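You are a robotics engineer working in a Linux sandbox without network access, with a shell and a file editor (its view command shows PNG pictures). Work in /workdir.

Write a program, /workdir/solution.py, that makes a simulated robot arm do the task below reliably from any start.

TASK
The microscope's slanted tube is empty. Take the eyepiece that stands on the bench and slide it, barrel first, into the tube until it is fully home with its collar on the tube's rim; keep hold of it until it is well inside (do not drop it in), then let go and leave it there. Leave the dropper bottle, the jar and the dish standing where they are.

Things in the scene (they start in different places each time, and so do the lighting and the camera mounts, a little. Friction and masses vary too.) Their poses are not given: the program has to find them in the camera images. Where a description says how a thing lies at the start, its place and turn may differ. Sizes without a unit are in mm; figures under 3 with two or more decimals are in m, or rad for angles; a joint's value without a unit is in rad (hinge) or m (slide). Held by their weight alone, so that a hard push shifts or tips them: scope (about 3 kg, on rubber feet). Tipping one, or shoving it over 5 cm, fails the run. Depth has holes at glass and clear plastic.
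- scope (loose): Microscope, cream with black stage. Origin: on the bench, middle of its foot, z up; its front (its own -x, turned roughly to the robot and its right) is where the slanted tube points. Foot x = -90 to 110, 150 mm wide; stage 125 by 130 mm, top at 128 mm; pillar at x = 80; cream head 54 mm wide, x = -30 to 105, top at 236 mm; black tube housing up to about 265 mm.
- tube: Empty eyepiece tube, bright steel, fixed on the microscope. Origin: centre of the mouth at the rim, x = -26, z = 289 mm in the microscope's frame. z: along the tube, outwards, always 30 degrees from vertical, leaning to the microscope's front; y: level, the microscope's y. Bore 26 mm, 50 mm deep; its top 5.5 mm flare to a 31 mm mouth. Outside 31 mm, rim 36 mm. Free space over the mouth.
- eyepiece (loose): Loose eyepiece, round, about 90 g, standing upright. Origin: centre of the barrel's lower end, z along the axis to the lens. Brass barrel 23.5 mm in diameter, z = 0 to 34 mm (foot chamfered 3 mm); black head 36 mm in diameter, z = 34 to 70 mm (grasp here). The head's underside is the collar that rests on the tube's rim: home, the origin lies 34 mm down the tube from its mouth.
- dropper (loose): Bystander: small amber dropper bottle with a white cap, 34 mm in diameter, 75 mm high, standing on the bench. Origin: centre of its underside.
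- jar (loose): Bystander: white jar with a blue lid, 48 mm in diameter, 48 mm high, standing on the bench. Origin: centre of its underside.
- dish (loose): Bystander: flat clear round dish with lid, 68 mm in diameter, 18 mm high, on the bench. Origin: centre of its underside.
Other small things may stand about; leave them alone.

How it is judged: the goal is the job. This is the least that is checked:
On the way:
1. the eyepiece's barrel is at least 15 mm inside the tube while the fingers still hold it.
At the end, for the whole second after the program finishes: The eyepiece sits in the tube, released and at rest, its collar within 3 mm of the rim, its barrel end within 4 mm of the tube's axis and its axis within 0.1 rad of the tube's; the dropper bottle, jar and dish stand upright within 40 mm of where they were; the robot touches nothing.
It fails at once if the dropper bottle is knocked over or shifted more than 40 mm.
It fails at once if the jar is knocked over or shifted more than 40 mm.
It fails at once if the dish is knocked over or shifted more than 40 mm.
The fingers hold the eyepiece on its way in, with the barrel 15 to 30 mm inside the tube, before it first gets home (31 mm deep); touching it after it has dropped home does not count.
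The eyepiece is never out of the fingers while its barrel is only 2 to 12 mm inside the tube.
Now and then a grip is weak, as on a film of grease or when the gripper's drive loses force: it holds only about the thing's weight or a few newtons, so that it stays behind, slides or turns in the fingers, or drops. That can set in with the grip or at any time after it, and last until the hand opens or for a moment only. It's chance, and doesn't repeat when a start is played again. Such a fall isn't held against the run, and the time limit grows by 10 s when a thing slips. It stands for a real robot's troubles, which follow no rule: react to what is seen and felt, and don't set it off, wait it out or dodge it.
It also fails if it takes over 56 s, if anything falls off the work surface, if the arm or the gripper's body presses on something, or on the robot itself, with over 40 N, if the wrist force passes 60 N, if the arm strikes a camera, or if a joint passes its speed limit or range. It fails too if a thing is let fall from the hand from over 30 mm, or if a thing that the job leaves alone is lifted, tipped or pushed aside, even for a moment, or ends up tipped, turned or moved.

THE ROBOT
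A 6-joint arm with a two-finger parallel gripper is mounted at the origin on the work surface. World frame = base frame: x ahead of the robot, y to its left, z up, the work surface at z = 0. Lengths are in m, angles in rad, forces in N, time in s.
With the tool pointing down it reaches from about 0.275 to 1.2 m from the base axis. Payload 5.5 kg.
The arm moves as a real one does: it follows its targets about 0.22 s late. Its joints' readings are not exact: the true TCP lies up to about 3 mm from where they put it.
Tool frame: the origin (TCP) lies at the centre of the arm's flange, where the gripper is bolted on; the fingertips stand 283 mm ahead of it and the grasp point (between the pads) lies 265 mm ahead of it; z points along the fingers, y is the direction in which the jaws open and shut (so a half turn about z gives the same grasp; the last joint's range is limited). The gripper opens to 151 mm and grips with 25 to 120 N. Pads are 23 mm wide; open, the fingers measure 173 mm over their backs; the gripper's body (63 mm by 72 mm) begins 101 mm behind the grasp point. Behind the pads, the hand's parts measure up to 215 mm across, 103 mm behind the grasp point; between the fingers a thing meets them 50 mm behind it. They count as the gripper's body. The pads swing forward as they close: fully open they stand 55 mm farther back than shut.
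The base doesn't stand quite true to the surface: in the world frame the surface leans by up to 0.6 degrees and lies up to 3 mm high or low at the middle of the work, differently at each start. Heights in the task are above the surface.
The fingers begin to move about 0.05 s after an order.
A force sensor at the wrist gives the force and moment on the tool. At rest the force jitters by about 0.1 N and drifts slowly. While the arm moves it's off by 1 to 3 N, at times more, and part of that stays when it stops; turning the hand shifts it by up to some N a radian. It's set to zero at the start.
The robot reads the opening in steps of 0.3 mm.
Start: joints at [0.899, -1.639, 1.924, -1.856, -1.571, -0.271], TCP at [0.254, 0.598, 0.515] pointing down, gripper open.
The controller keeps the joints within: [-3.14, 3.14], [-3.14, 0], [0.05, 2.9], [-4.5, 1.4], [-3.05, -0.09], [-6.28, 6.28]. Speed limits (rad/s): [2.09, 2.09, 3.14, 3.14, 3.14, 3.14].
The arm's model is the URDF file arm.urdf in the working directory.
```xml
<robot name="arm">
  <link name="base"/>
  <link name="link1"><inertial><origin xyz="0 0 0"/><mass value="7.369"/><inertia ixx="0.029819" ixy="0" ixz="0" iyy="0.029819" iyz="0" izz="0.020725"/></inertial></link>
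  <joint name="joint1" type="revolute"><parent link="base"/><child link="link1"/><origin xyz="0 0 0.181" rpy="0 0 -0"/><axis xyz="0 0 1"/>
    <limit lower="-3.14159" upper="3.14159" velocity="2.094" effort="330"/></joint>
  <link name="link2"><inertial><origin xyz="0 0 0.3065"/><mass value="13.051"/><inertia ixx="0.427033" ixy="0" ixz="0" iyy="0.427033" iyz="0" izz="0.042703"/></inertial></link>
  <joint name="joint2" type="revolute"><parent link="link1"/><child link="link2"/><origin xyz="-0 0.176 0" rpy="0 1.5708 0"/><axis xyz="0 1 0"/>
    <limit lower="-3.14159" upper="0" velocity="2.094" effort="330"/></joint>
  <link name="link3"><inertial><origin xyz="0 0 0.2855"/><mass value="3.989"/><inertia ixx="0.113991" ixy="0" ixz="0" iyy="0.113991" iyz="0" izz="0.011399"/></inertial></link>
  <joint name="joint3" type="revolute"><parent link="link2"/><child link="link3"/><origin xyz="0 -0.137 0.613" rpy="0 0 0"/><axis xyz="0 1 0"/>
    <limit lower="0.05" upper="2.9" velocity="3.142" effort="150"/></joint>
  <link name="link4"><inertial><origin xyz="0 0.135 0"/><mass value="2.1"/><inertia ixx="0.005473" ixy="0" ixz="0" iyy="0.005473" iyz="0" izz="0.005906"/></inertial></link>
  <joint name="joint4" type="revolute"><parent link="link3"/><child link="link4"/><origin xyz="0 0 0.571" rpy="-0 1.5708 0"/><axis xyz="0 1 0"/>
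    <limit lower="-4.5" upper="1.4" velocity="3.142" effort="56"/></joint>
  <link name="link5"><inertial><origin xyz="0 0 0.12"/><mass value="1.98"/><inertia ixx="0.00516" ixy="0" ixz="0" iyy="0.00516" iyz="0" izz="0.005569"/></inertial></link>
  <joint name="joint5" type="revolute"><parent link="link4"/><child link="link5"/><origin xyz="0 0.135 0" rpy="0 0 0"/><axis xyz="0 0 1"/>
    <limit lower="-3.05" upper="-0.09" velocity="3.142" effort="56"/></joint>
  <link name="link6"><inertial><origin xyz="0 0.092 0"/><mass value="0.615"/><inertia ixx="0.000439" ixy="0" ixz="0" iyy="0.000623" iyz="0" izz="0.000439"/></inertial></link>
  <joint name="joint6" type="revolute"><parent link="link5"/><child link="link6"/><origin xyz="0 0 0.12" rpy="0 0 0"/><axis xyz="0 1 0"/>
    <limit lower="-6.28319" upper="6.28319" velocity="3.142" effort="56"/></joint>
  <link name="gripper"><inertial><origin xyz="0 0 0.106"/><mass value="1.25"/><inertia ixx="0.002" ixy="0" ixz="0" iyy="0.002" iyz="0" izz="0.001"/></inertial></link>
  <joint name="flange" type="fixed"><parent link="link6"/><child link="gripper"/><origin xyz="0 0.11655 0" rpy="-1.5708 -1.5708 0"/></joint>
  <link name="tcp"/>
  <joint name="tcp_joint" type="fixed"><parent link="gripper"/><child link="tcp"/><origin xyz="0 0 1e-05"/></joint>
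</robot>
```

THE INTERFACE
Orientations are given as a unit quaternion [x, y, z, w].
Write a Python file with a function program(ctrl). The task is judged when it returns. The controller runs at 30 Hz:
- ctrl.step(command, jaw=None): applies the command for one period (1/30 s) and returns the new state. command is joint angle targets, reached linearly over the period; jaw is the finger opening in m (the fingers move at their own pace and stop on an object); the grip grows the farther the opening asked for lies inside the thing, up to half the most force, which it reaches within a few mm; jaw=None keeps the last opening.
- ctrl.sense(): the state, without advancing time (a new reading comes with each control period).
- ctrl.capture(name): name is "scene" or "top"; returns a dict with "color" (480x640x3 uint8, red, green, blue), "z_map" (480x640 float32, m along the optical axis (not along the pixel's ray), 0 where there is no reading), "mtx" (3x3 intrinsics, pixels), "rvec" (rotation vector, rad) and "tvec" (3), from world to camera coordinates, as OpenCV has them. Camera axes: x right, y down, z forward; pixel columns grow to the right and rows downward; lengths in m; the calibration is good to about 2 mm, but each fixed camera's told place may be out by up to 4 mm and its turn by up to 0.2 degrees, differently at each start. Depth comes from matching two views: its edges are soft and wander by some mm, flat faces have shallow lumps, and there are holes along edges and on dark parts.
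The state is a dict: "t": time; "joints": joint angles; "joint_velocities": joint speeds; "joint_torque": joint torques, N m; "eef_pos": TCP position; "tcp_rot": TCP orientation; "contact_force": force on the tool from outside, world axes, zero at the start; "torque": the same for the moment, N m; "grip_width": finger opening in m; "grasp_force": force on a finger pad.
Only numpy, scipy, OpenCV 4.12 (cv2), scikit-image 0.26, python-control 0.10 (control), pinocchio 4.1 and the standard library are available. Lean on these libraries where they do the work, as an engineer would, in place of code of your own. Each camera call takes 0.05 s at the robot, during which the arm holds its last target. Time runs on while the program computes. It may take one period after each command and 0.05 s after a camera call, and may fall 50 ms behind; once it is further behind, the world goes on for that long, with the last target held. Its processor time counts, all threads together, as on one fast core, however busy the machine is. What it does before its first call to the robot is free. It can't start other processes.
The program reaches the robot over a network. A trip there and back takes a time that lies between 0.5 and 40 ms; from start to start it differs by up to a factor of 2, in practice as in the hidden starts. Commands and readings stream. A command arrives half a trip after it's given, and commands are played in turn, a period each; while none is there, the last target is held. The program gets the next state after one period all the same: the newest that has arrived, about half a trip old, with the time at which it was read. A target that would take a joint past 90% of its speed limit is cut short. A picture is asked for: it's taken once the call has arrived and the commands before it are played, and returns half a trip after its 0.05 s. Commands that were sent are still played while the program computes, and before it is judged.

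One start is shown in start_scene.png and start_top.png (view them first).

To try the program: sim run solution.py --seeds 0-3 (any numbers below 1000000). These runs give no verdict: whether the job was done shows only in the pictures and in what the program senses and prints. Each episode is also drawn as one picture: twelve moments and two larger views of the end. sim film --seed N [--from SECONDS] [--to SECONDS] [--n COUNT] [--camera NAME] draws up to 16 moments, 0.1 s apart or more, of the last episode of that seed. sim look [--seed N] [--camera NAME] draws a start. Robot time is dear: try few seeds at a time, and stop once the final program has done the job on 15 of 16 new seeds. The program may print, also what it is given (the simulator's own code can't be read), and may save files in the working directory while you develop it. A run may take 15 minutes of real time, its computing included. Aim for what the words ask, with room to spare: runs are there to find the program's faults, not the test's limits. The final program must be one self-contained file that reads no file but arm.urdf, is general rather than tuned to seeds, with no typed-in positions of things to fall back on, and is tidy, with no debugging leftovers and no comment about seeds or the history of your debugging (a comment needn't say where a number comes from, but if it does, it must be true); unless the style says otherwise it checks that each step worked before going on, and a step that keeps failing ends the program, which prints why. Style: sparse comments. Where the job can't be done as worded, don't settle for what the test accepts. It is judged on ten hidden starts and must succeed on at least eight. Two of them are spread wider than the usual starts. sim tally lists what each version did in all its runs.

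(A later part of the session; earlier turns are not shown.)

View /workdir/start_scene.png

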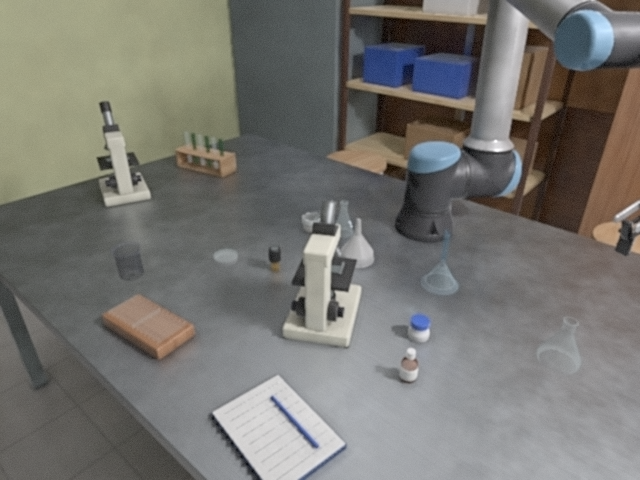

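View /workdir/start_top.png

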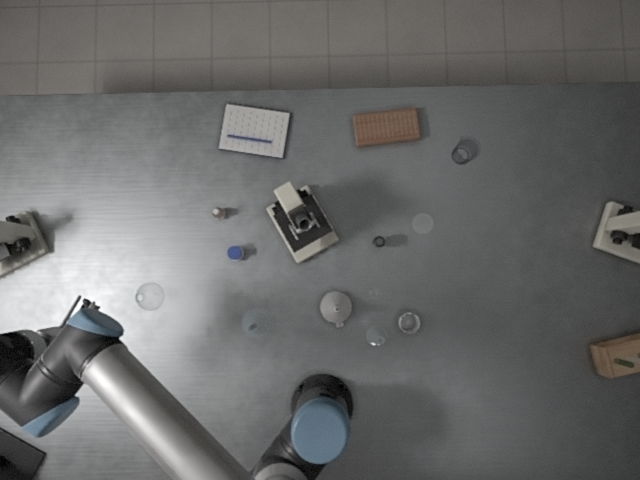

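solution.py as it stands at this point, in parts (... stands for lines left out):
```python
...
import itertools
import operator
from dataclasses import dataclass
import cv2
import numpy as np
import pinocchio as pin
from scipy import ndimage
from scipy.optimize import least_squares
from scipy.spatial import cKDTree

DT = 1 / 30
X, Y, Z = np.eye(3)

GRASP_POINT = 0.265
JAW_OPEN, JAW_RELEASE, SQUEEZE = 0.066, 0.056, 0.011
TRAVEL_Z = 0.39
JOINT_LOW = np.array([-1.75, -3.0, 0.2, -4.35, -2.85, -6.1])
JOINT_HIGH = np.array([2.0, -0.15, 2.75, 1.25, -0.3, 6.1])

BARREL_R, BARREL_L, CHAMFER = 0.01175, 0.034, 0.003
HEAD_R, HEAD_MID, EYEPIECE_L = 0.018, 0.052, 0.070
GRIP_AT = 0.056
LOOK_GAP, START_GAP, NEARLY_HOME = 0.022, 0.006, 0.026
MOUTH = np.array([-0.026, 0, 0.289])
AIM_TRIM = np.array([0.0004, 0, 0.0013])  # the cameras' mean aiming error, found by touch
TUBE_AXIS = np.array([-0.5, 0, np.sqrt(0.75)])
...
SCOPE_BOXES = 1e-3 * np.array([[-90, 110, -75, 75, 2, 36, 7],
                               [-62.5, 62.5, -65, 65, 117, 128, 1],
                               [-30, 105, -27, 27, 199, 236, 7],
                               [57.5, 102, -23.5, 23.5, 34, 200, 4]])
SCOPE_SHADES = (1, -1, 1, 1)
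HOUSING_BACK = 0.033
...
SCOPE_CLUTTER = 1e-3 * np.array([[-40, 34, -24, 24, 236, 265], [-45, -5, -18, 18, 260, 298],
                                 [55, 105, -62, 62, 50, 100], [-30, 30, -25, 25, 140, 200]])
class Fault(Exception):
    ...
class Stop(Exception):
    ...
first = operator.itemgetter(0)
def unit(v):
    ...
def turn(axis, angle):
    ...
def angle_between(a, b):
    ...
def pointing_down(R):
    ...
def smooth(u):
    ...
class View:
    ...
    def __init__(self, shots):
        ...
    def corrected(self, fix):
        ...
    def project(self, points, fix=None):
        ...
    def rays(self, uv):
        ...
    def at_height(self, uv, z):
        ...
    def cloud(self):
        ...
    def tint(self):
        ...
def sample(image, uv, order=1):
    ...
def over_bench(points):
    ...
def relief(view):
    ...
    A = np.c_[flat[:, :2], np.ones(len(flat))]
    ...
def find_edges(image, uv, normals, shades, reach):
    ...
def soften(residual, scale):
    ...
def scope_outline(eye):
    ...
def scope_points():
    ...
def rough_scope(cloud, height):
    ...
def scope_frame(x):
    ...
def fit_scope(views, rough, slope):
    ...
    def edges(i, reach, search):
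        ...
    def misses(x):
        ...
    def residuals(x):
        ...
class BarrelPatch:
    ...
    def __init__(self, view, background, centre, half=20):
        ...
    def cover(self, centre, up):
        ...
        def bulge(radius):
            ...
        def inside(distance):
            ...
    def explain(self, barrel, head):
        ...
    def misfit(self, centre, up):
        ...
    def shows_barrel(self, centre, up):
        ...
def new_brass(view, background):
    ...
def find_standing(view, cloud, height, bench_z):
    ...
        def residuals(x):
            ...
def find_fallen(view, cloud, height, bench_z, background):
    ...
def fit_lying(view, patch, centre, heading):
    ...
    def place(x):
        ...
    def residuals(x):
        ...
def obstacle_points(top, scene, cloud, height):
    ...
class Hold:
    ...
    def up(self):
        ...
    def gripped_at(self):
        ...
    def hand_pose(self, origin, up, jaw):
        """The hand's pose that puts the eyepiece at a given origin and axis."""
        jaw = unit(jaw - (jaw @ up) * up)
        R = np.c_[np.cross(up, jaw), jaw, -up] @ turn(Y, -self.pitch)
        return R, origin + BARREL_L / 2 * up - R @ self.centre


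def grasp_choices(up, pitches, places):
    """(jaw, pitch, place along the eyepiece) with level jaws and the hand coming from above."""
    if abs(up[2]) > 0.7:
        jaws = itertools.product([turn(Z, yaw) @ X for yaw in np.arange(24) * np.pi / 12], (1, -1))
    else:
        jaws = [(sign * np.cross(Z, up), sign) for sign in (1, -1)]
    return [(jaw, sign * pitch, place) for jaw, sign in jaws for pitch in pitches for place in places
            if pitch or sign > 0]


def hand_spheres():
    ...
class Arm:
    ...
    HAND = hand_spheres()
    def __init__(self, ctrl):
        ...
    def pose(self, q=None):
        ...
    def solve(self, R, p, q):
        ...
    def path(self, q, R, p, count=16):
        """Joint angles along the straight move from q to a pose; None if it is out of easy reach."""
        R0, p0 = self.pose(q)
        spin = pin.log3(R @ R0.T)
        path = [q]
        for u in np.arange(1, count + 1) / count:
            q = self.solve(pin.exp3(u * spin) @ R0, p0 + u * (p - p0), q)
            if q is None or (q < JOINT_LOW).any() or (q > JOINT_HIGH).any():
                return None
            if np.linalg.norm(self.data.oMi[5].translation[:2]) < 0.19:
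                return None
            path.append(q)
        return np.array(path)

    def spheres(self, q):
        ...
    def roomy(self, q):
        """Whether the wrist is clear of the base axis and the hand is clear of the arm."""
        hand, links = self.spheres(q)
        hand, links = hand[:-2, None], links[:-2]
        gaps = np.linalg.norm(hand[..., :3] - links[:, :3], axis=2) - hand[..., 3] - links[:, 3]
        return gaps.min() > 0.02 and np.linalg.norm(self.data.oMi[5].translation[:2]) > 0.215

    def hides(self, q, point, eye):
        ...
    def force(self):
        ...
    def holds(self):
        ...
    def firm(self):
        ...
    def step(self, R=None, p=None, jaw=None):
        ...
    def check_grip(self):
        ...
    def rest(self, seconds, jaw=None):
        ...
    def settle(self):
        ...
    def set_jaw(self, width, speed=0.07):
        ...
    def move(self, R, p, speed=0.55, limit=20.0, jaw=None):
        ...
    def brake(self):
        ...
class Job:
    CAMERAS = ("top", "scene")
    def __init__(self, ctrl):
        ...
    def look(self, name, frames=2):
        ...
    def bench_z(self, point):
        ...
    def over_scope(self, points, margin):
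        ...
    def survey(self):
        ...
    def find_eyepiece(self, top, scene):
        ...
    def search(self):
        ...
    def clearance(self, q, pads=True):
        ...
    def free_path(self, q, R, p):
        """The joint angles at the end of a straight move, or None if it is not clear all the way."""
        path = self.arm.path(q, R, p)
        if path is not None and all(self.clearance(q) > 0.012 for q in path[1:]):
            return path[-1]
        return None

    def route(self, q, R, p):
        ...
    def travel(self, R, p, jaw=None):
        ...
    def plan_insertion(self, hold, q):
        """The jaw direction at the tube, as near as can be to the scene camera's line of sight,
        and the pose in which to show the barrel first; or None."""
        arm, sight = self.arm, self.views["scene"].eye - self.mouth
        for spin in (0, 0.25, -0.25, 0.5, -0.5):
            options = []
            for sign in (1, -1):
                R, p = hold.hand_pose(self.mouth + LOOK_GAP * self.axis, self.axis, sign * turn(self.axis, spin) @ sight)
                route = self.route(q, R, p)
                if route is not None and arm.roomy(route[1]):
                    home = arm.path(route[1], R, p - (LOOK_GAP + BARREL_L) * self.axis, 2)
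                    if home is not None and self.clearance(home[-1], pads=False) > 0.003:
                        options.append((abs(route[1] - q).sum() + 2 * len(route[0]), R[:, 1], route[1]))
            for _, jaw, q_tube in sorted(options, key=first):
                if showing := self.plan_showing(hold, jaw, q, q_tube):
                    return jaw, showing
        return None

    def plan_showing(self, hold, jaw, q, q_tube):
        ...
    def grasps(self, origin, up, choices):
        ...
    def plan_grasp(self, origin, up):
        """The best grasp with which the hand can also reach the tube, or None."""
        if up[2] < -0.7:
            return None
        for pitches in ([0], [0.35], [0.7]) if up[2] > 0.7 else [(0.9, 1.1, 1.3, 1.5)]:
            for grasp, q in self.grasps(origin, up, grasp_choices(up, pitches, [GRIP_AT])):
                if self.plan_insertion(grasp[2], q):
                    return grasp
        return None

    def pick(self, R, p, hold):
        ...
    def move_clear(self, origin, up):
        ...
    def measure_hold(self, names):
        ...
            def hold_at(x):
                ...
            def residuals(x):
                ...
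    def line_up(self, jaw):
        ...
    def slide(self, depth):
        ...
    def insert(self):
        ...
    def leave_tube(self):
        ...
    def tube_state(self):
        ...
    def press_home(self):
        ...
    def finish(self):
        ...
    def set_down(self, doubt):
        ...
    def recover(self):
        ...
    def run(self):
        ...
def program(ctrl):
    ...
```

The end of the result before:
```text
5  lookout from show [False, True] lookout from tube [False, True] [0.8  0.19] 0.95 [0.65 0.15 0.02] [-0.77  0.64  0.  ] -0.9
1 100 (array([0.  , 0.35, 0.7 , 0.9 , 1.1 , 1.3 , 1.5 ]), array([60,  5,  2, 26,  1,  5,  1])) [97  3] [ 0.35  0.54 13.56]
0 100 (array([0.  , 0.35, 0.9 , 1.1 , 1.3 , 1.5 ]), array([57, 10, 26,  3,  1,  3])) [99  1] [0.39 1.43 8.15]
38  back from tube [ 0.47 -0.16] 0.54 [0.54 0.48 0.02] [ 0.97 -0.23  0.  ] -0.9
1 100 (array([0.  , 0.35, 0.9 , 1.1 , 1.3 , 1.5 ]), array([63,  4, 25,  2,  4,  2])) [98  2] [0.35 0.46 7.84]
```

```bash
cd /workdir; python - <<'E'
t=open('solution.py').read()
def rep(a,b):
    global t
    assert t.count(a)==1,(t.count(a),a)
    t=t.replace(a,b)
rep("GRASP_POINT = 0.265\n","GRASP_POINT, WRIST_TO_GRASP = 0.265, 0.3816\n")
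rep("def grasp_choices(",'''def wrist_radius(R, p):
    return np.linalg.norm((p - WRIST_TO_GRASP * R[:, 2])[:2])


def grasp_choices(''')
rep("""        path = [q]
        for u in np.arange(1, count + 1) / count:
            q = self.solve(pin.exp3(u * spin) @ R0, p0 + u * (p - p0), q)
            if q is None or (q < JOINT_LOW).any() or (q > JOINT_HIGH).any():
                return None
            if np.linalg.norm(self.data.oMi[5].translation[:2]) < 0.19:
                return None
""","""        path = [q]
        for u in np.arange(1, count + 1) / count:
            pose = pin.exp3(u * spin) @ R0, p0 + u * (p - p0)
            q = self.solve(*pose, q) if wrist_radius(*pose) > 0.19 else None
            if q is None or (q < JOINT_LOW).any() or (q > JOINT_HIGH).any():
                return None
""")
rep("gaps.min() > 0.02 and np.linalg.norm(self.data.oMi[5].translation[:2]) > 0.215","gaps.min() > 0.02 and wrist_radius(*self.pose(q)) > WRIST_ROOM")
rep("TRAVEL_Z = 0.39\n","TRAVEL_Z, WRIST_ROOM = 0.39, 0.215\n")
rep("""                route = self.route(q, R, p)
                if route is not None and arm.roomy""","""                route = self.route(q, R, p) if wrist_radius(R, p) > WRIST_ROOM else None
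                if route is not None and arm.roomy""")
rep("for q in path[1:]):","for q in path[2::2]):")
rep("for grasp, q in self.grasps(origin, up, grasp_choices(up, pitches, [GRIP_AT])):","for grasp, q in itertools.islice(self.grasps(origin, up, grasp_choices(up, pitches, [GRIP_AT])), 6):")
open('solution.py','w').write(t)
E
export OMP_NUM_THREADS=1; for i in 0 1 2; do python v19.py $i > t$i.txt 2>&1 & done; wait; cat t?.txt; sed -n '/^# -* the arm/,$p' solution.py
```

```text
5  lookout from show [False, True] lookout from tube [False, True] [0.8  0.19] 0.95 [0.65 0.15 0.02] [-0.77  0.64  0.  ] -0.9
1 100 (array([0.  , 0.35, 0.9 , 1.1 , 1.3 , 1.5 ]), array([64,  3, 26,  1,  5,  1])) [99  1] [0.38 0.44 0.56]
0 100 (array([0.  , 0.35, 0.9 , 1.1 , 1.3 , 1.5 ]), array([63,  4, 26,  3,  1,  3])) [99  1] [0.35 0.45 0.84]
0 100 (array([0.  , 0.35, 0.9 , 1.1 , 1.3 , 1.5 ]), array([66,  1, 26,  2,  3,  2])) [99  1] [0.38 0.43 0.51]
# ---------------------------------------------------------------- the arm

@dataclass
class Hold:
    """The eyepiece in the hand: its barrel's middle from the grasp point, and its turn about y."""
    centre: np.ndarray
    pitch: float

    def up(self):
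        return -turn(Y, self.pitch)[:, 2]

    def gripped_at(self):
        return BARREL_L / 2 - self.centre @ self.up()

    def hand_pose(self, origin, up, jaw):
        """The hand's pose that puts the eyepiece at a given origin and axis."""
        jaw = unit(jaw - (jaw @ up) * up)
        R = np.c_[np.cross(up, jaw), jaw, -up] @ turn(Y, -self.pitch)
        return R, origin + BARREL_L / 2 * up - R @ self.centre


def wrist_radius(R, p):
    return np.linalg.norm((p - WRIST_TO_GRASP * R[:, 2])[:2])


def grasp_choices(up, pitches, places):
    """(jaw, pitch, place along the eyepiece) with level jaws and the hand coming from above."""
    if abs(up[2]) > 0.7:
        jaws = itertools.product([turn(Z, yaw) @ X for yaw in np.arange(24) * np.pi / 12], (1, -1))
    else:
        jaws = [(sign * np.cross(Z, up), sign) for sign in (1, -1)]
    return [(jaw, sign * pitch, place) for jaw, sign in jaws for pitch in pitches for place in places
            if pitch or sign > 0]


def hand_spheres():
    half = JAW_OPEN / 2
    pads = [(x, side * (half + 0.005), z, 0.008)
            for x in (-0.006, 0.006) for side in (-1, 1) for z in (0.006, -0.01)]
    links = [(0, side * (half + 0.012), z, 0.022) for side in (-1, 1) for z in (-0.04, -0.065, -0.09, -0.115)]
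    body = [(0, 0, z, 0.048) for z in (-0.135, -0.17, -0.21, -0.25)]
    wrist = [(0, 0, z, 0.058) for z in (-0.31, -0.38)]
    return np.array(pads + links + body + wrist)


class Arm:
    """Kinematics and motion. A pose is the hand's rotation and its grasp point."""
    HAND = hand_spheres()

    def __init__(self, ctrl):
        self.ctrl = ctrl
        self.model = pin.buildModelFromUrdf("arm.urdf")
        self.data = self.model.createData()
        self.tcp = self.model.getFrameId("tcp")
        self.state = ctrl.sense()
        self.q = np.array(self.state["joints"], float)
        self.R, self.p = self.pose(self.q)
        self.carrying, self.diameter = False, 2 * HEAD_R

    def pose(self, q=None):
        pin.framesForwardKinematics(self.model, self.data, np.array(self.state["joints"]) if q is None else q)
        tcp = self.data.oMf[self.tcp]
        return tcp.rotation.copy(), tcp.translation + GRASP_POINT * tcp.rotation[:, 2]

    def solve(self, R, p, q):
        goal = pin.SE3(R, p - GRASP_POINT * R[:, 2])
        for _ in range(15):
            pin.framesForwardKinematics(self.model, self.data, q)
            error = pin.log6(self.data.oMf[self.tcp].actInv(goal)).vector
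            if abs(error).max() < 1e-5:
                return q
            change = np.linalg.solve(pin.computeFrameJacobian(self.model, self.data, q, self.tcp), error)
            q = q + change / max(1, abs(change).max() / 0.4)
        return None

    def path(self, q, R, p, count=16):
        """Joint angles along the straight move from q to a pose; None if it is out of easy reach."""
        R0, p0 = self.pose(q)
        spin = pin.log3(R @ R0.T)
        path = [q]
        for u in np.arange(1, count + 1) / count:
            pose = pin.exp3(u * spin) @ R0, p0 + u * (p - p0)
            q = self.solve(*pose, q) if wrist_radius(*pose) > 0.19 else None
            if q is None or (q < JOINT_LOW).any() or (q > JOINT_HIGH).any():
                return None
            path.append(q)
        return np.array(path)

    def spheres(self, q):
        """Spheres (x, y, z, radius) that cover the hand with its wrist, and the two long links."""
        R, p = self.pose(q)
        joints = self.data.oMi
        hand = np.c_[self.HAND[:, :3] @ R.T + p, self.HAND[:, 3]]
        wrist = np.c_[[joints[4].act(0.135 * Y), joints[4].translation], [0.06, 0.06]]
        links = [(*joints[j].act(length * u * Z), radius) for j, length, radius in ((2, 0.613, 0.07), (3, 0.571, 0.055))
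                 for u in np.linspace(0, 1, 9)]
        return np.vstack([hand, wrist]), np.array(links)

    def roomy(self, q):
        """Whether the wrist is clear of the base axis and the hand is clear of the arm."""
        hand, links = self.spheres(q)
        hand, links = hand[:-2, None], links[:-2]
        gaps = np.linalg.norm(hand[..., :3] - links[:, :3], axis=2) - hand[..., 3] - links[:, 3]
        return gaps.min() > 0.02 and wrist_radius(*self.pose(q)) > WRIST_ROOM

    def hides(self, q, point, eye):
        spheres = np.vstack(self.spheres(q))[8:]
        offsets, toward = spheres[:, :3] - point, unit(eye - point)
        along = np.maximum(offsets @ toward, 0)
        return (np.linalg.norm(offsets - along[:, None] * toward, axis=1) < spheres[:, 3] + 0.015).any()

    def force(self):
        return np.array(self.state["contact_force"])

    def holds(self):
        return -0.007 < self.state["grip_width"] - self.diameter < 0.005

    def firm(self):
        return self.state["grasp_force"] > 25

    def step(self, R=None, p=None, jaw=None):
        if R is not None:
            q = self.solve(R, p, self.q)
            if q is None:
                raise Fault("a pose is out of reach")
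            self.q, self.R, self.p = q, R, p
        self.state = self.ctrl.step(self.q, jaw)

    def check_grip(self):
        if self.carrying and not self.holds():
            raise Fault("the eyepiece slipped out of the fingers")

    def rest(self, seconds, jaw=None):
        """Holds the target and returns the mean wrist force."""
        forces = []
        for _ in range(round(seconds / DT)):
            self.step(jaw=jaw)
            forces.append(self.force())
        self.check_grip()
        return np.mean(forces, axis=0)

    def settle(self):
        for _ in range(30):
            if np.linalg.norm(self.pose()[1] - self.p) < 5e-4 and abs(self.state["joints"] - self.q).max() < 2e-3:
                break
            self.step()
        self.check_grip()

    def set_jaw(self, width, speed=0.07):
        start = self.state["grip_width"]
        for jaw in np.linspace(start, width, int(abs(width - start) / speed / DT) + 2):
            self.step(jaw=jaw)
        self.rest(0.2)

    def move(self, R, p, speed=0.55, limit=20.0, jaw=None):
        """A smooth straight move at up to a mean speed. It backs off if the force passes the limit."""
        path = self.path(self.q, R, p)
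        if path is None:
            raise Fault("a move is out of reach")
        R0, p0, spin = self.R, self.p, pin.log3(R @ self.R.T)
        distance = np.linalg.norm(p - p0)
        turning = ((len(path) - 1) * abs(np.diff(path, axis=0)) / self.model.velocityLimit).max()
        seconds = max(0.3, distance / speed, np.sqrt(distance / 0.22), 2.9 * turning, 1.1 * np.sqrt(np.linalg.norm(spin)))
        count, zero = int(np.ceil(seconds / DT)), self.force()
        for u in smooth(np.arange(1, count + 1) / count):
            self.step(pin.exp3(u * spin) @ R0, p0 + u * (p - p0), jaw)
            force = self.force()
            if np.linalg.norm(force - zero) > limit and np.linalg.norm(force) > np.linalg.norm(zero):
                self.brake()
                raise Fault("the hand ran into something")
        self.check_grip()

    def brake(self):
        """Stops short of the lag: draws the target back past the hand, then holds where the hand was."""
        R0, p0 = self.R, self.p
        R, p = self.pose()
        lead = np.linalg.norm(p0 - p)
        behind = p + (p - p0) * min(0.7, 0.003 / (lead + 1e-9))
        for u in np.linspace(0, 1, int(lead / 0.015) + 2)[1:]:
            self.step(pin.exp3(u * pin.log3(R @ R0.T)) @ R0, p0 + u * (behind - p0))
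        self.step()
        for _ in range(5):
            self.step(R, p)


# ---------------------------------------------------------------- the job

class Job:
    CAMERAS = ("top", "scene")

    def __init__(self, ctrl):
        self.ctrl, self.arm = ctrl, Arm(ctrl)
        self.lookout = np.r_[self.arm.p[:2], TRAVEL_Z]
        self.hold = self.spot = self.backgrounds = self.obstacles = None
        self.at_tube = False

    def look(self, name, frames=2):
        view = View([self.ctrl.capture(name) for _ in range(frames)])
        view.R, view.eye = view.corrected(self.fixes[name])
        self.arm.state = self.ctrl.sense()
        return view

    def bench_z(self, point):
        return self.scope_origin[2] - (point - self.scope_origin)[:2] @ self.scope_R[:2, 2]

    def over_scope(self, points, margin):
        local, foot = (points - self.scope_origin) @ self.scope_R[:, :2], SCOPE_BOXES[0]
        return ((local > foot[[0, 2]] - margin) & (local < foot[[1, 3]] + margin)).all(-1)

    def survey(self):
        """Locates the tube and corrects the cameras. Returns their views."""
        self.fixes = dict.fromkeys(self.CAMERAS, np.zeros(6))
        for _ in range(3):
            views = [self.look(name, 3) for name in self.CAMERAS]
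            cloud, height, slope = relief(views[0])
            try:
                (R, origin), fixes = fit_scope(views, rough_scope(cloud, height), slope)
                break
            except Fault as fault:
                why = fault
        else:
            raise Stop(why)
        self.scope_R, self.scope_origin = R, origin
        self.axis, self.mouth = R @ TUBE_AXIS, R @ (MOUTH + AIM_TRIM) + origin
        self.fixes, self.views = dict(zip(self.CAMERAS, fixes)), dict(zip(self.CAMERAS, views))
        for view, fix in zip(views, fixes):
            view.R, view.eye = view.corrected(fix)
        self.backgrounds = self.backgrounds or {name: view.tint() for name, view in self.views.items()}
        return views

    def find_eyepiece(self, top, scene):
        """The eyepiece's origin and axis, or None. Also maps what stands around it."""
        cloud, height, _ = relief(top)
        origin = find_standing(top, cloud, height * ~self.over_scope(cloud, 0.005), self.bench_z)
        if origin is not None:
            found = origin, self.scope_R[:, 2]
        else:
            found = find_fallen(top, cloud, height, self.bench_z, self.backgrounds["top"])
        points = obstacle_points(top, scene, cloud, height)
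        points = points[~self.over_scope(points, 0.015)]
        if found:
            offsets, line = (points - found[0])[:, :2], found[1][:2]
            offsets -= np.clip(offsets @ line, 0, EYEPIECE_L - 0.01)[:, None] * line
            points = points[np.linalg.norm(offsets, axis=1) > HEAD_R + 0.015]
        self.obstacles = cKDTree(np.vstack([points, scope_points() @ self.scope_R.T + self.scope_origin]))
        return found

    def search(self):
        """Moves the arm out of the cameras' way and finds the eyepiece at rest."""
        for p in sorted([self.lookout, self.lookout * [1, -1, 1]], key=lambda p: np.linalg.norm(p - self.arm.p)):
            self.travel(pointing_down(self.arm.R), p, JAW_OPEN)
            self.arm.rest(0.2)
            last = self.find_eyepiece(*self.survey())
            for _ in range(12):
                found = self.find_eyepiece(*map(self.look, self.CAMERAS))
                if found is None and last is None:
                    break
                if found and last and np.linalg.norm(found[0] - last[0]) < 0.002:
                    return found
                last = found
        raise Stop("the eyepiece is nowhere to be seen at rest on the bench")

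    def clearance(self, q, pads=True):
        spheres = self.arm.spheres(q)[0][0 if pads else 8:]
        gaps = self.obstacles.query(spheres[:, :3], distance_upper_bound=0.12)[0] - spheres[:, 3]
        return min(gaps.min(), (spheres[8:, 2] - spheres[8:, 3]).min() + 0.01)

    def free_path(self, q, R, p):
        """The joint angles at the end of a straight move, or None if it is not clear all the way."""
        path = self.arm.path(q, R, p)
        if path is not None and all(self.clearance(q) > 0.012 for q in path[2::2]):
            return path[-1]
        return None

    def route(self, q, R, p):
        """Poses that lead to a pose above the bench, and the last joint angles; or None."""
        R0, p0 = self.arm.pose(q)
        hub = np.array([0.6, (p0[1] + p[1]) / 2, TRAVEL_Z + 0.02])
        level0, level = pointing_down(R0), pointing_down(R)
        for vias in ([], [level], [level0], [level0, level]):
            poses, at = [(via, hub) for via in vias] + [(R, p)], q
            for pose in poses:
                at = None if at is None else self.free_path(at, *pose)
            if at is not None:
                return poses, at
        return None

    def travel(self, R, p, jaw=None):
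        """Rises above everything on the bench, then moves to a pose up there."""
        arm = self.arm
        if arm.p[2] < TRAVEL_Z - 0.01:
            arm.move(arm.R, np.r_[arm.p[:2], TRAVEL_Z], jaw=jaw)
        route = self.route(arm.q, R, p)
        if route is None:
            raise Fault("there is no clear way for the arm")
        for pose in route[0]:
            arm.move(*pose, jaw=jaw)

    def plan_insertion(self, hold, q):
        """The jaw direction at the tube, as near as can be to the scene camera's line of sight,
        and the pose in which to show the barrel first; or None."""
        arm, sight = self.arm, self.views["scene"].eye - self.mouth
        for spin in (0, 0.25, -0.25, 0.5, -0.5):
            options = []
            for sign in (1, -1):
                R, p = hold.hand_pose(self.mouth + LOOK_GAP * self.axis, self.axis, sign * turn(self.axis, spin) @ sight)
                route = self.route(q, R, p) if wrist_radius(R, p) > WRIST_ROOM else None
                if route is not None and arm.roomy(route[1]):
                    home = arm.path(route[1], R, p - (LOOK_GAP + BARREL_L) * self.axis, 2)
                    if home is not None and self.clearance(home[-1], pads=False) > 0.003:
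                        options.append((abs(route[1] - q).sum() + 2 * len(route[0]), R[:, 1], route[1]))
            for _, jaw, q_tube in sorted(options, key=first):
                if showing := self.plan_showing(hold, jaw, q, q_tube):
                    return jaw, showing
        return None

    def plan_showing(self, hold, jaw, q, q_tube):
        """A pose near the tube, with the jaws along the same line, in which both cameras see the barrel."""
        arm, eyes = self.arm, [view.eye for view in self.views.values()]
        front, side = unit(self.axis * [1, 1, 0]), np.cross(self.axis, jaw)
        options = []
        for ahead, aside in itertools.product((0, 0.06, -0.06), repeat=2):
< truncated lines 327-331 >
...range(-90, 91, 10)):
                up = turn(jaw, lean) @ self.axis
                slant = max(abs(up @ unit(eye - centre)) for eye in eyes)
                if slant < 0.6:
                    options.append((0.3 * abs(lean) + slant + 2 * np.hypot(ahead, aside) + 4 * patchy, centre, up))
        usable = []
        for cost, centre, up in sorted(options, key=first):
            pose = hold.hand_pose(centre - BARREL_L / 2 * up, up, jaw)
            path = arm.path(q_tube, *pose, 5)
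            if path is not None and arm.roomy(path[-1]) and not any(arm.hides(path[-1], centre, eye) for eye in eyes):
                usable.append((cost + 0.4 * abs(path[-1] - q_tube).max(), pose))
        for _, pose in sorted(usable, key=first)[:6]:
            route = self.route(q, *pose)
            if route is not None and self.free_path(route[1], *arm.pose(q_tube)) is not None:
                return pose
        return None

    def grasps(self, origin, up, choices):
        """Yields the choices that have room, best first, each with the joint angles above it."""
        arm, options = self.arm, []
        q_start = arm.path(arm.q, arm.R, np.r_[arm.p[:2], TRAVEL_Z], 3)[-1]
        for jaw, pitch, place in choices:
            hold = Hold(np.zeros(3), pitch)
            R = hold.hand_pose(origin, up, jaw)[0]
            p = origin + place * up
            if up[2] < 0.7:
                # Keeps the fingertips off the bench while the eyepiece is on its side.
                p = p - 0.007 * unit(R[:, 2] - (R[:, 2] @ up) * up)
            hold.centre = (origin + BARREL_L / 2 * up - p) @ R
            over = arm.path(q_start, R, np.r_[p[:2], TRAVEL_Z], 6)
            down = None if over is None else arm.path(over[-1], R, p, 3)
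            if down is not None and arm.roomy(down[-1]) and (room := self.clearance(down[-1])) > 0.002:
                cost = -min(room, 0.03) / 0.005 + 4 * abs(pitch) + 0.2 * angle_between(R, arm.R)
                options.append((cost, R, p, hold))
        for _, R, p, hold in sorted(options, key=first)[:12]:
            route = self.route(q_start, R, np.r_[p[:2], TRAVEL_Z])
            if route is not None and arm.path(route[1], R, p) is not None:
                yield (R, p, hold), route[1]

    def plan_grasp(self, origin, up):
        """The best grasp with which the hand can also reach the tube, or None."""
        if up[2] < -0.7:
            return None
        for pitches in ([0], [0.35], [0.7]) if up[2] > 0.7 else [(0.9, 1.1, 1.3, 1.5)]:
            for grasp, q in itertools.islice(self.grasps(origin, up, grasp_choices(up, pitches, [GRIP_AT])), 6):
                if self.plan_insertion(grasp[2], q):
                    return grasp
        return None

    def pick(self, R, p, hold):
        arm = self.arm
        self.hold = hold
        arm.diameter = 2 * (HEAD_R if hold.gripped_at() > BARREL_L else BARREL_R)
        self.travel(R, np.r_[p[:2], TRAVEL_Z], JAW_OPEN)
        arm.move(R, p + 0.042 * Z)
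        arm.rest(0.2)
        arm.move(R, p, speed=0.04, limit=6)
        arm.settle()
        self.spot = p + R @ (hold.centre - BARREL_L / 2 * hold.up()), R @ hold.up(), R[:, 1]
        for _ in range(3):
            arm.set_jaw(arm.diameter - SQUEEZE)
            if not arm.holds():
                raise Fault("the fingers did not close on the eyepiece")
            if arm.firm():
                arm.carrying = True
                arm.move(R, p + 0.02 * Z, speed=0.05)
                arm.rest(0.2)
                if arm.firm():
                    break
                arm.move(R, p, speed=0.02, limit=8)
                arm.settle()
                arm.carrying = False
            print("The grip is weak; gripping again.")
            arm.set_jaw(JAW_RELEASE)
        else:
            raise Fault("the grip stays weak")
        arm.move(R, np.r_[p[:2], TRAVEL_Z], speed=0.3)
        if not arm.firm():
            raise Fault("the grip went weak on the way up")

    def move_clear(self, origin, up):
        """Takes a fallen eyepiece by any grasp that has room and lays it on its side in the open."""
        if up[2] < -0.7:
            choices = grasp_choices(up, (2.2, 2.4), [0.014])
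        else:
            choices = grasp_choices(up, np.arange(0.9, 2.35, 0.2), (0.048, 0.016))
        best = next(self.grasps(origin, up, choices), None) if up[2] < 0.7 else None
        if best is None:
            raise Stop("there is no room to grasp the eyepiece where it is")
        (R, p, hold), q = best
        up = np.sign(hold.pitch) * unit(np.cross(R[:, 1], Z))
        places = np.array(list(itertools.product(np.arange(0.45, 0.7, 0.03), np.arange(-0.45, 0.46, 0.03), [HEAD_R])))
        room = np.minimum(self.obstacles.query(places)[0], 0.15)
        for place in places[np.argsort(0.1 * np.linalg.norm(places - p, axis=1) - room)[:30]]:
            place[2] += self.bench_z(place)
            spot = place - GRIP_AT * up, up, R[:, 1]
            down = self.arm.path(q, *hold.hand_pose(*spot))
            if down is not None and self.clearance(down[-1]) > 0.02 and self.plan_grasp(*spot[:2]):
                self.pick(R, p, hold)
                self.spot = spot
                self.set_down(0.008)
                self.arm.set_jaw(JAW_OPEN)
                return spot[:2]
        raise Stop("there is no free place to lay the eyepiece")

    def measure_hold(self, names):
        """Updates the hold from the barrel in the pictures and returns how far its tip has moved.

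        One camera cannot tell the place along the jaws, which stays as it was.
        """
        self.arm.settle()
        views = [self.look(name) for name in names]
        self.arm.check_grip()
        R, p = self.arm.pose()
        old = self.hold
        free_y = len(names) > 1

        grid = np.array(np.meshgrid(np.arange(-0.066, 0.067, 0.003),
                                    np.arange(-0.012, 0.013, 0.003) if free_y else old.centre[1],
                                    np.arange(-0.03, 0.067, 0.003))).reshape(3, -1).T
        grid = grid[abs(np.hypot(grid[:, 0], grid[:, 2]) - 0.043) < 0.022]
        scores = [sample(new_brass(view, self.backgrounds[name]), view.project(grid @ R.T + p)).clip(0)
                  for name, view in zip(names, views)]
        nearness = 1 - 3 * np.linalg.norm(grid - old.centre, axis=1)
        blob = grid[(np.prod(scores, axis=0) * nearness).argmax()]
        starts = [old]
        if np.linalg.norm(blob - old.centre) > 0.005:
            swing = np.arctan2(blob[0], blob[2]) - np.arctan2(old.centre[0], old.centre[2])
            starts.append(Hold(blob, old.pitch + swing * (abs(swing) > 0.3)))

        for start in reversed(starts):
            patches = [BarrelPatch(view, self.backgrounds[name], p + R @ start.centre)
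                       for name, view in zip(names, views)]

            def hold_at(x):
                return Hold(start.centre + x[:3] * [1, free_y, 1], start.pitch + x[3])

            def residuals(x):
                hold = hold_at(x)
                misfits = [patch.misfit(p + R @ hold.centre, R @ hold.up()) for patch in patches]
                return np.r_[np.concatenate(misfits), x[:3] / 0.02, 3 * soften(hold.pitch - old.pitch, 0.05) / 0.05]

            hold = hold_at(least_squares(residuals, np.zeros(4), x_scale=[1e-3] * 3 + [0.05], max_nfev=12, ftol=1e-3).x)
            if all(patch.shows_barrel(p + R @ hold.centre, R @ hold.up()) for patch in patches):
                self.hold = hold
                if not 0.042 < hold.gripped_at() < 0.082:
                    raise Fault("the eyepiece has slid too far in the fingers")
                return np.linalg.norm(hold.centre - old.centre - BARREL_L / 2 * (hold.up() - old.up()))
        return None

    def line_up(self, jaw):
        """Brings the barrel's tip just above the mouth, looking again after any large correction."""
        gap = LOOK_GAP
        for _ in range(5):
            self.arm.move(*self.hold.hand_pose(self.mouth + gap * self.axis, self.axis, jaw), speed=0.2)
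            self.at_tube = True
            moved = self.measure_hold(["scene"])
            if moved is None:
                gap = 0.035 if gap < 0.03 else 0.015
            elif moved < 0.007:
                self.arm.move(*self.hold.hand_pose(self.mouth + START_GAP * self.axis, self.axis, jaw),
                              speed=0.04, limit=5)
                return
        raise Fault("the barrel cannot be lined up with the tube")

    def slide(self, depth):
        """Advances down the tube, yielding to side forces, until stopped. Returns the barrel's depth."""
        arm = self.arm
        arm.settle()
        zero = arm.rest(0.2)
        R, entry = arm.R, arm.p + depth * self.axis
        asked = deepest = unresisted = depth
        side, shift, stalled = np.zeros(3), np.zeros(3), 0.0
        while stalled < 1.5 and depth < BARREL_L + 0.006:
            arm.check_grip()
            force, depth = arm.force() - zero, (entry - arm.pose()[1]) @ self.axis
            push = force @ self.axis
            side += 0.5 * (force - push * self.axis - side)
            sideways = np.linalg.norm(side) + 1e-9
            if push < 1.2:
                unresisted = depth
            # Going far against a steady push means that the eyepiece is sliding in the fingers.
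            if push > 3 and depth > NEARLY_HOME or depth - unresisted > 0.012 or np.linalg.norm(force) > 30:
                break
            speed = np.interp(asked, [0.004, 0.008, 0.026, 0.03], [0.008, 0.012, 0.012, 0.005])
            speed *= np.clip(1.2 - max(push, sideways) / 5, -0.3, 1)
            asked = min(asked + speed * DT, depth + max(0.0007 * (6 - push), -0.001))
            shift += DT * np.clip(0.0006 * (sideways - 0.8), 0, 0.004) * side / sideways
            arm.step(R, entry + shift - asked * self.axis)
            deepest, stalled = (depth, 0.0) if depth > deepest + 0.0005 else (deepest, stalled + DT)
        arm.brake()
        self.mouth = self.mouth + shift
        return depth

    def insert(self):
        arm = self.arm
        plan = self.plan_insertion(self.hold, arm.q)
        if plan is None:
            raise Fault("the tube is out of reach with this grasp")
        jaw, showing = plan
        self.travel(*showing)
        if all(self.measure_hold(self.CAMERAS) is None for _ in range(2)):
            raise Fault("the barrel is not to be seen in the hand")
        for _ in range(3):
            self.line_up(jaw)
            depth = self.slide(-START_GAP)
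            # If it has slid forward in the fingers, it gets home early.
            if depth > NEARLY_HOME or self.tube_state() == "home":
                return
            print(f"The barrel stuck {depth * 1e3:.0f} mm down the tube; lining it up again.")
            arm.move(arm.R, arm.p + (depth + 0.02) * self.axis, speed=0.04)
        raise Fault("the barrel keeps sticking in the tube")

    def leave_tube(self):
        arm = self.arm
        arm.carrying = False
        arm.set_jaw(JAW_RELEASE)
        rise = 0.11 - (arm.p - self.mouth) @ self.axis
        arm.move(arm.R, arm.p + rise * self.axis, speed=0.1)
        arm.settle()
        self.at_tube = False

    def tube_state(self):
        """'empty', 'proud' (some barrel still shows) or 'home', as the scene camera sees it."""
        view = self.look("scene", 3)
        head = self.mouth + np.arange(0.01, 0.023, 0.002)[:, None] * self.axis
        depth = sample(ndimage.maximum_filter(view.depth, 3), view.project(head), 0)
        if np.mean(abs(depth - (head - view.eye) @ view.R[2] + HEAD_R) < 0.035) < 0.4:
            return "empty"
        line = self.mouth + np.arange(-0.016, 0.016, 0.002)[:, None] * self.axis
        tint = sample(view.tint().mean(2), view.project(line))
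        return "proud" if tint[6:].max() - tint[:3].mean() > 0.09 else "home"

    def press_home(self):
        """Pushes on the eyepiece's top with the shut fingertips."""
        arm = self.arm
        fingertips = Hold(np.array([0, self.hold.centre[1], 0.018 + EYEPIECE_L - BARREL_L / 2]), 0.0)
        arm.move(*fingertips.hand_pose(self.mouth + 0.03 * self.axis, self.axis, arm.R[:, 1]), jaw=0.0)
        arm.move(arm.R, arm.p - 0.028 * self.axis, speed=0.03, limit=5)
        self.at_tube = True
        self.slide(-0.002)
        arm.move(arm.R, arm.p + 0.03 * self.axis, speed=0.06)
        self.leave_tube()

    def finish(self):
        """Lets go at the tube and returns whether the eyepiece is home."""
        self.leave_tube()
        for presses in range(3):
            state = self.tube_state()
            if state != "proud":
                return state == "home"
            if presses < 2:
                print("The collar is not on the rim; pressing it home.")
                self.press_home()
        raise Stop("the eyepiece is in the tube but will not go home")

    def set_down(self, doubt):
        """Lowers the eyepiece onto its spot, feeling for the bench within the doubt in its height."""
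        arm = self.arm
        R, p = self.hold.hand_pose(*self.spot)
        self.travel(R, np.r_[p[:2], TRAVEL_Z])
        arm.move(R, p + doubt * Z, speed=0.3)
        arm.settle()
        zero = arm.rest(0.2)
        while (arm.force() - zero)[2] < 2.5 and arm.p[2] > p[2] - 0.01:
            arm.step(R, arm.p - 0.01 * DT * Z)
        arm.brake()
        arm.carrying = False

    def recover(self):
        """Empties the hand after a fault. Returns whether the eyepiece is home all the same."""
        arm = self.arm
        if arm.carrying and arm.holds():
            try:
                if self.at_tube:
                    arm.move(arm.R, arm.p + 0.05 * self.axis, speed=0.05)
                    self.at_tube = False
                self.set_down(0.032)
            except Fault as fault:
                if arm.holds():
                    raise Stop(f"the eyepiece cannot be put back: {fault}")
        arm.carrying = False
        if self.at_tube:
            return self.finish()
        arm.set_jaw(JAW_OPEN)
        return False

    def run(self):
        found = self.find_eyepiece(*self.survey())
        for _ in range(4):
            try:
                found = found or self.search()
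                self.pick(*(self.plan_grasp(*found) or self.plan_grasp(*self.move_clear(*found))))
                self.insert()
                if self.finish():
                    return
                raise Fault("the eyepiece is not in the tube")
            except Fault as fault:
                print(f"At {self.arm.state['t']:.1f} s: {fault}.")
                if self.recover():
                    print("It went home in the tube as it slipped.")
                    return
            found = None
        raise Stop("four attempts have failed")


def program(ctrl):
    try:
        Job(ctrl).run()
        print("The eyepiece is home in the tube.")
    except (Stop, Fault) as why:
        print(f"Stopped: {why}.")
```

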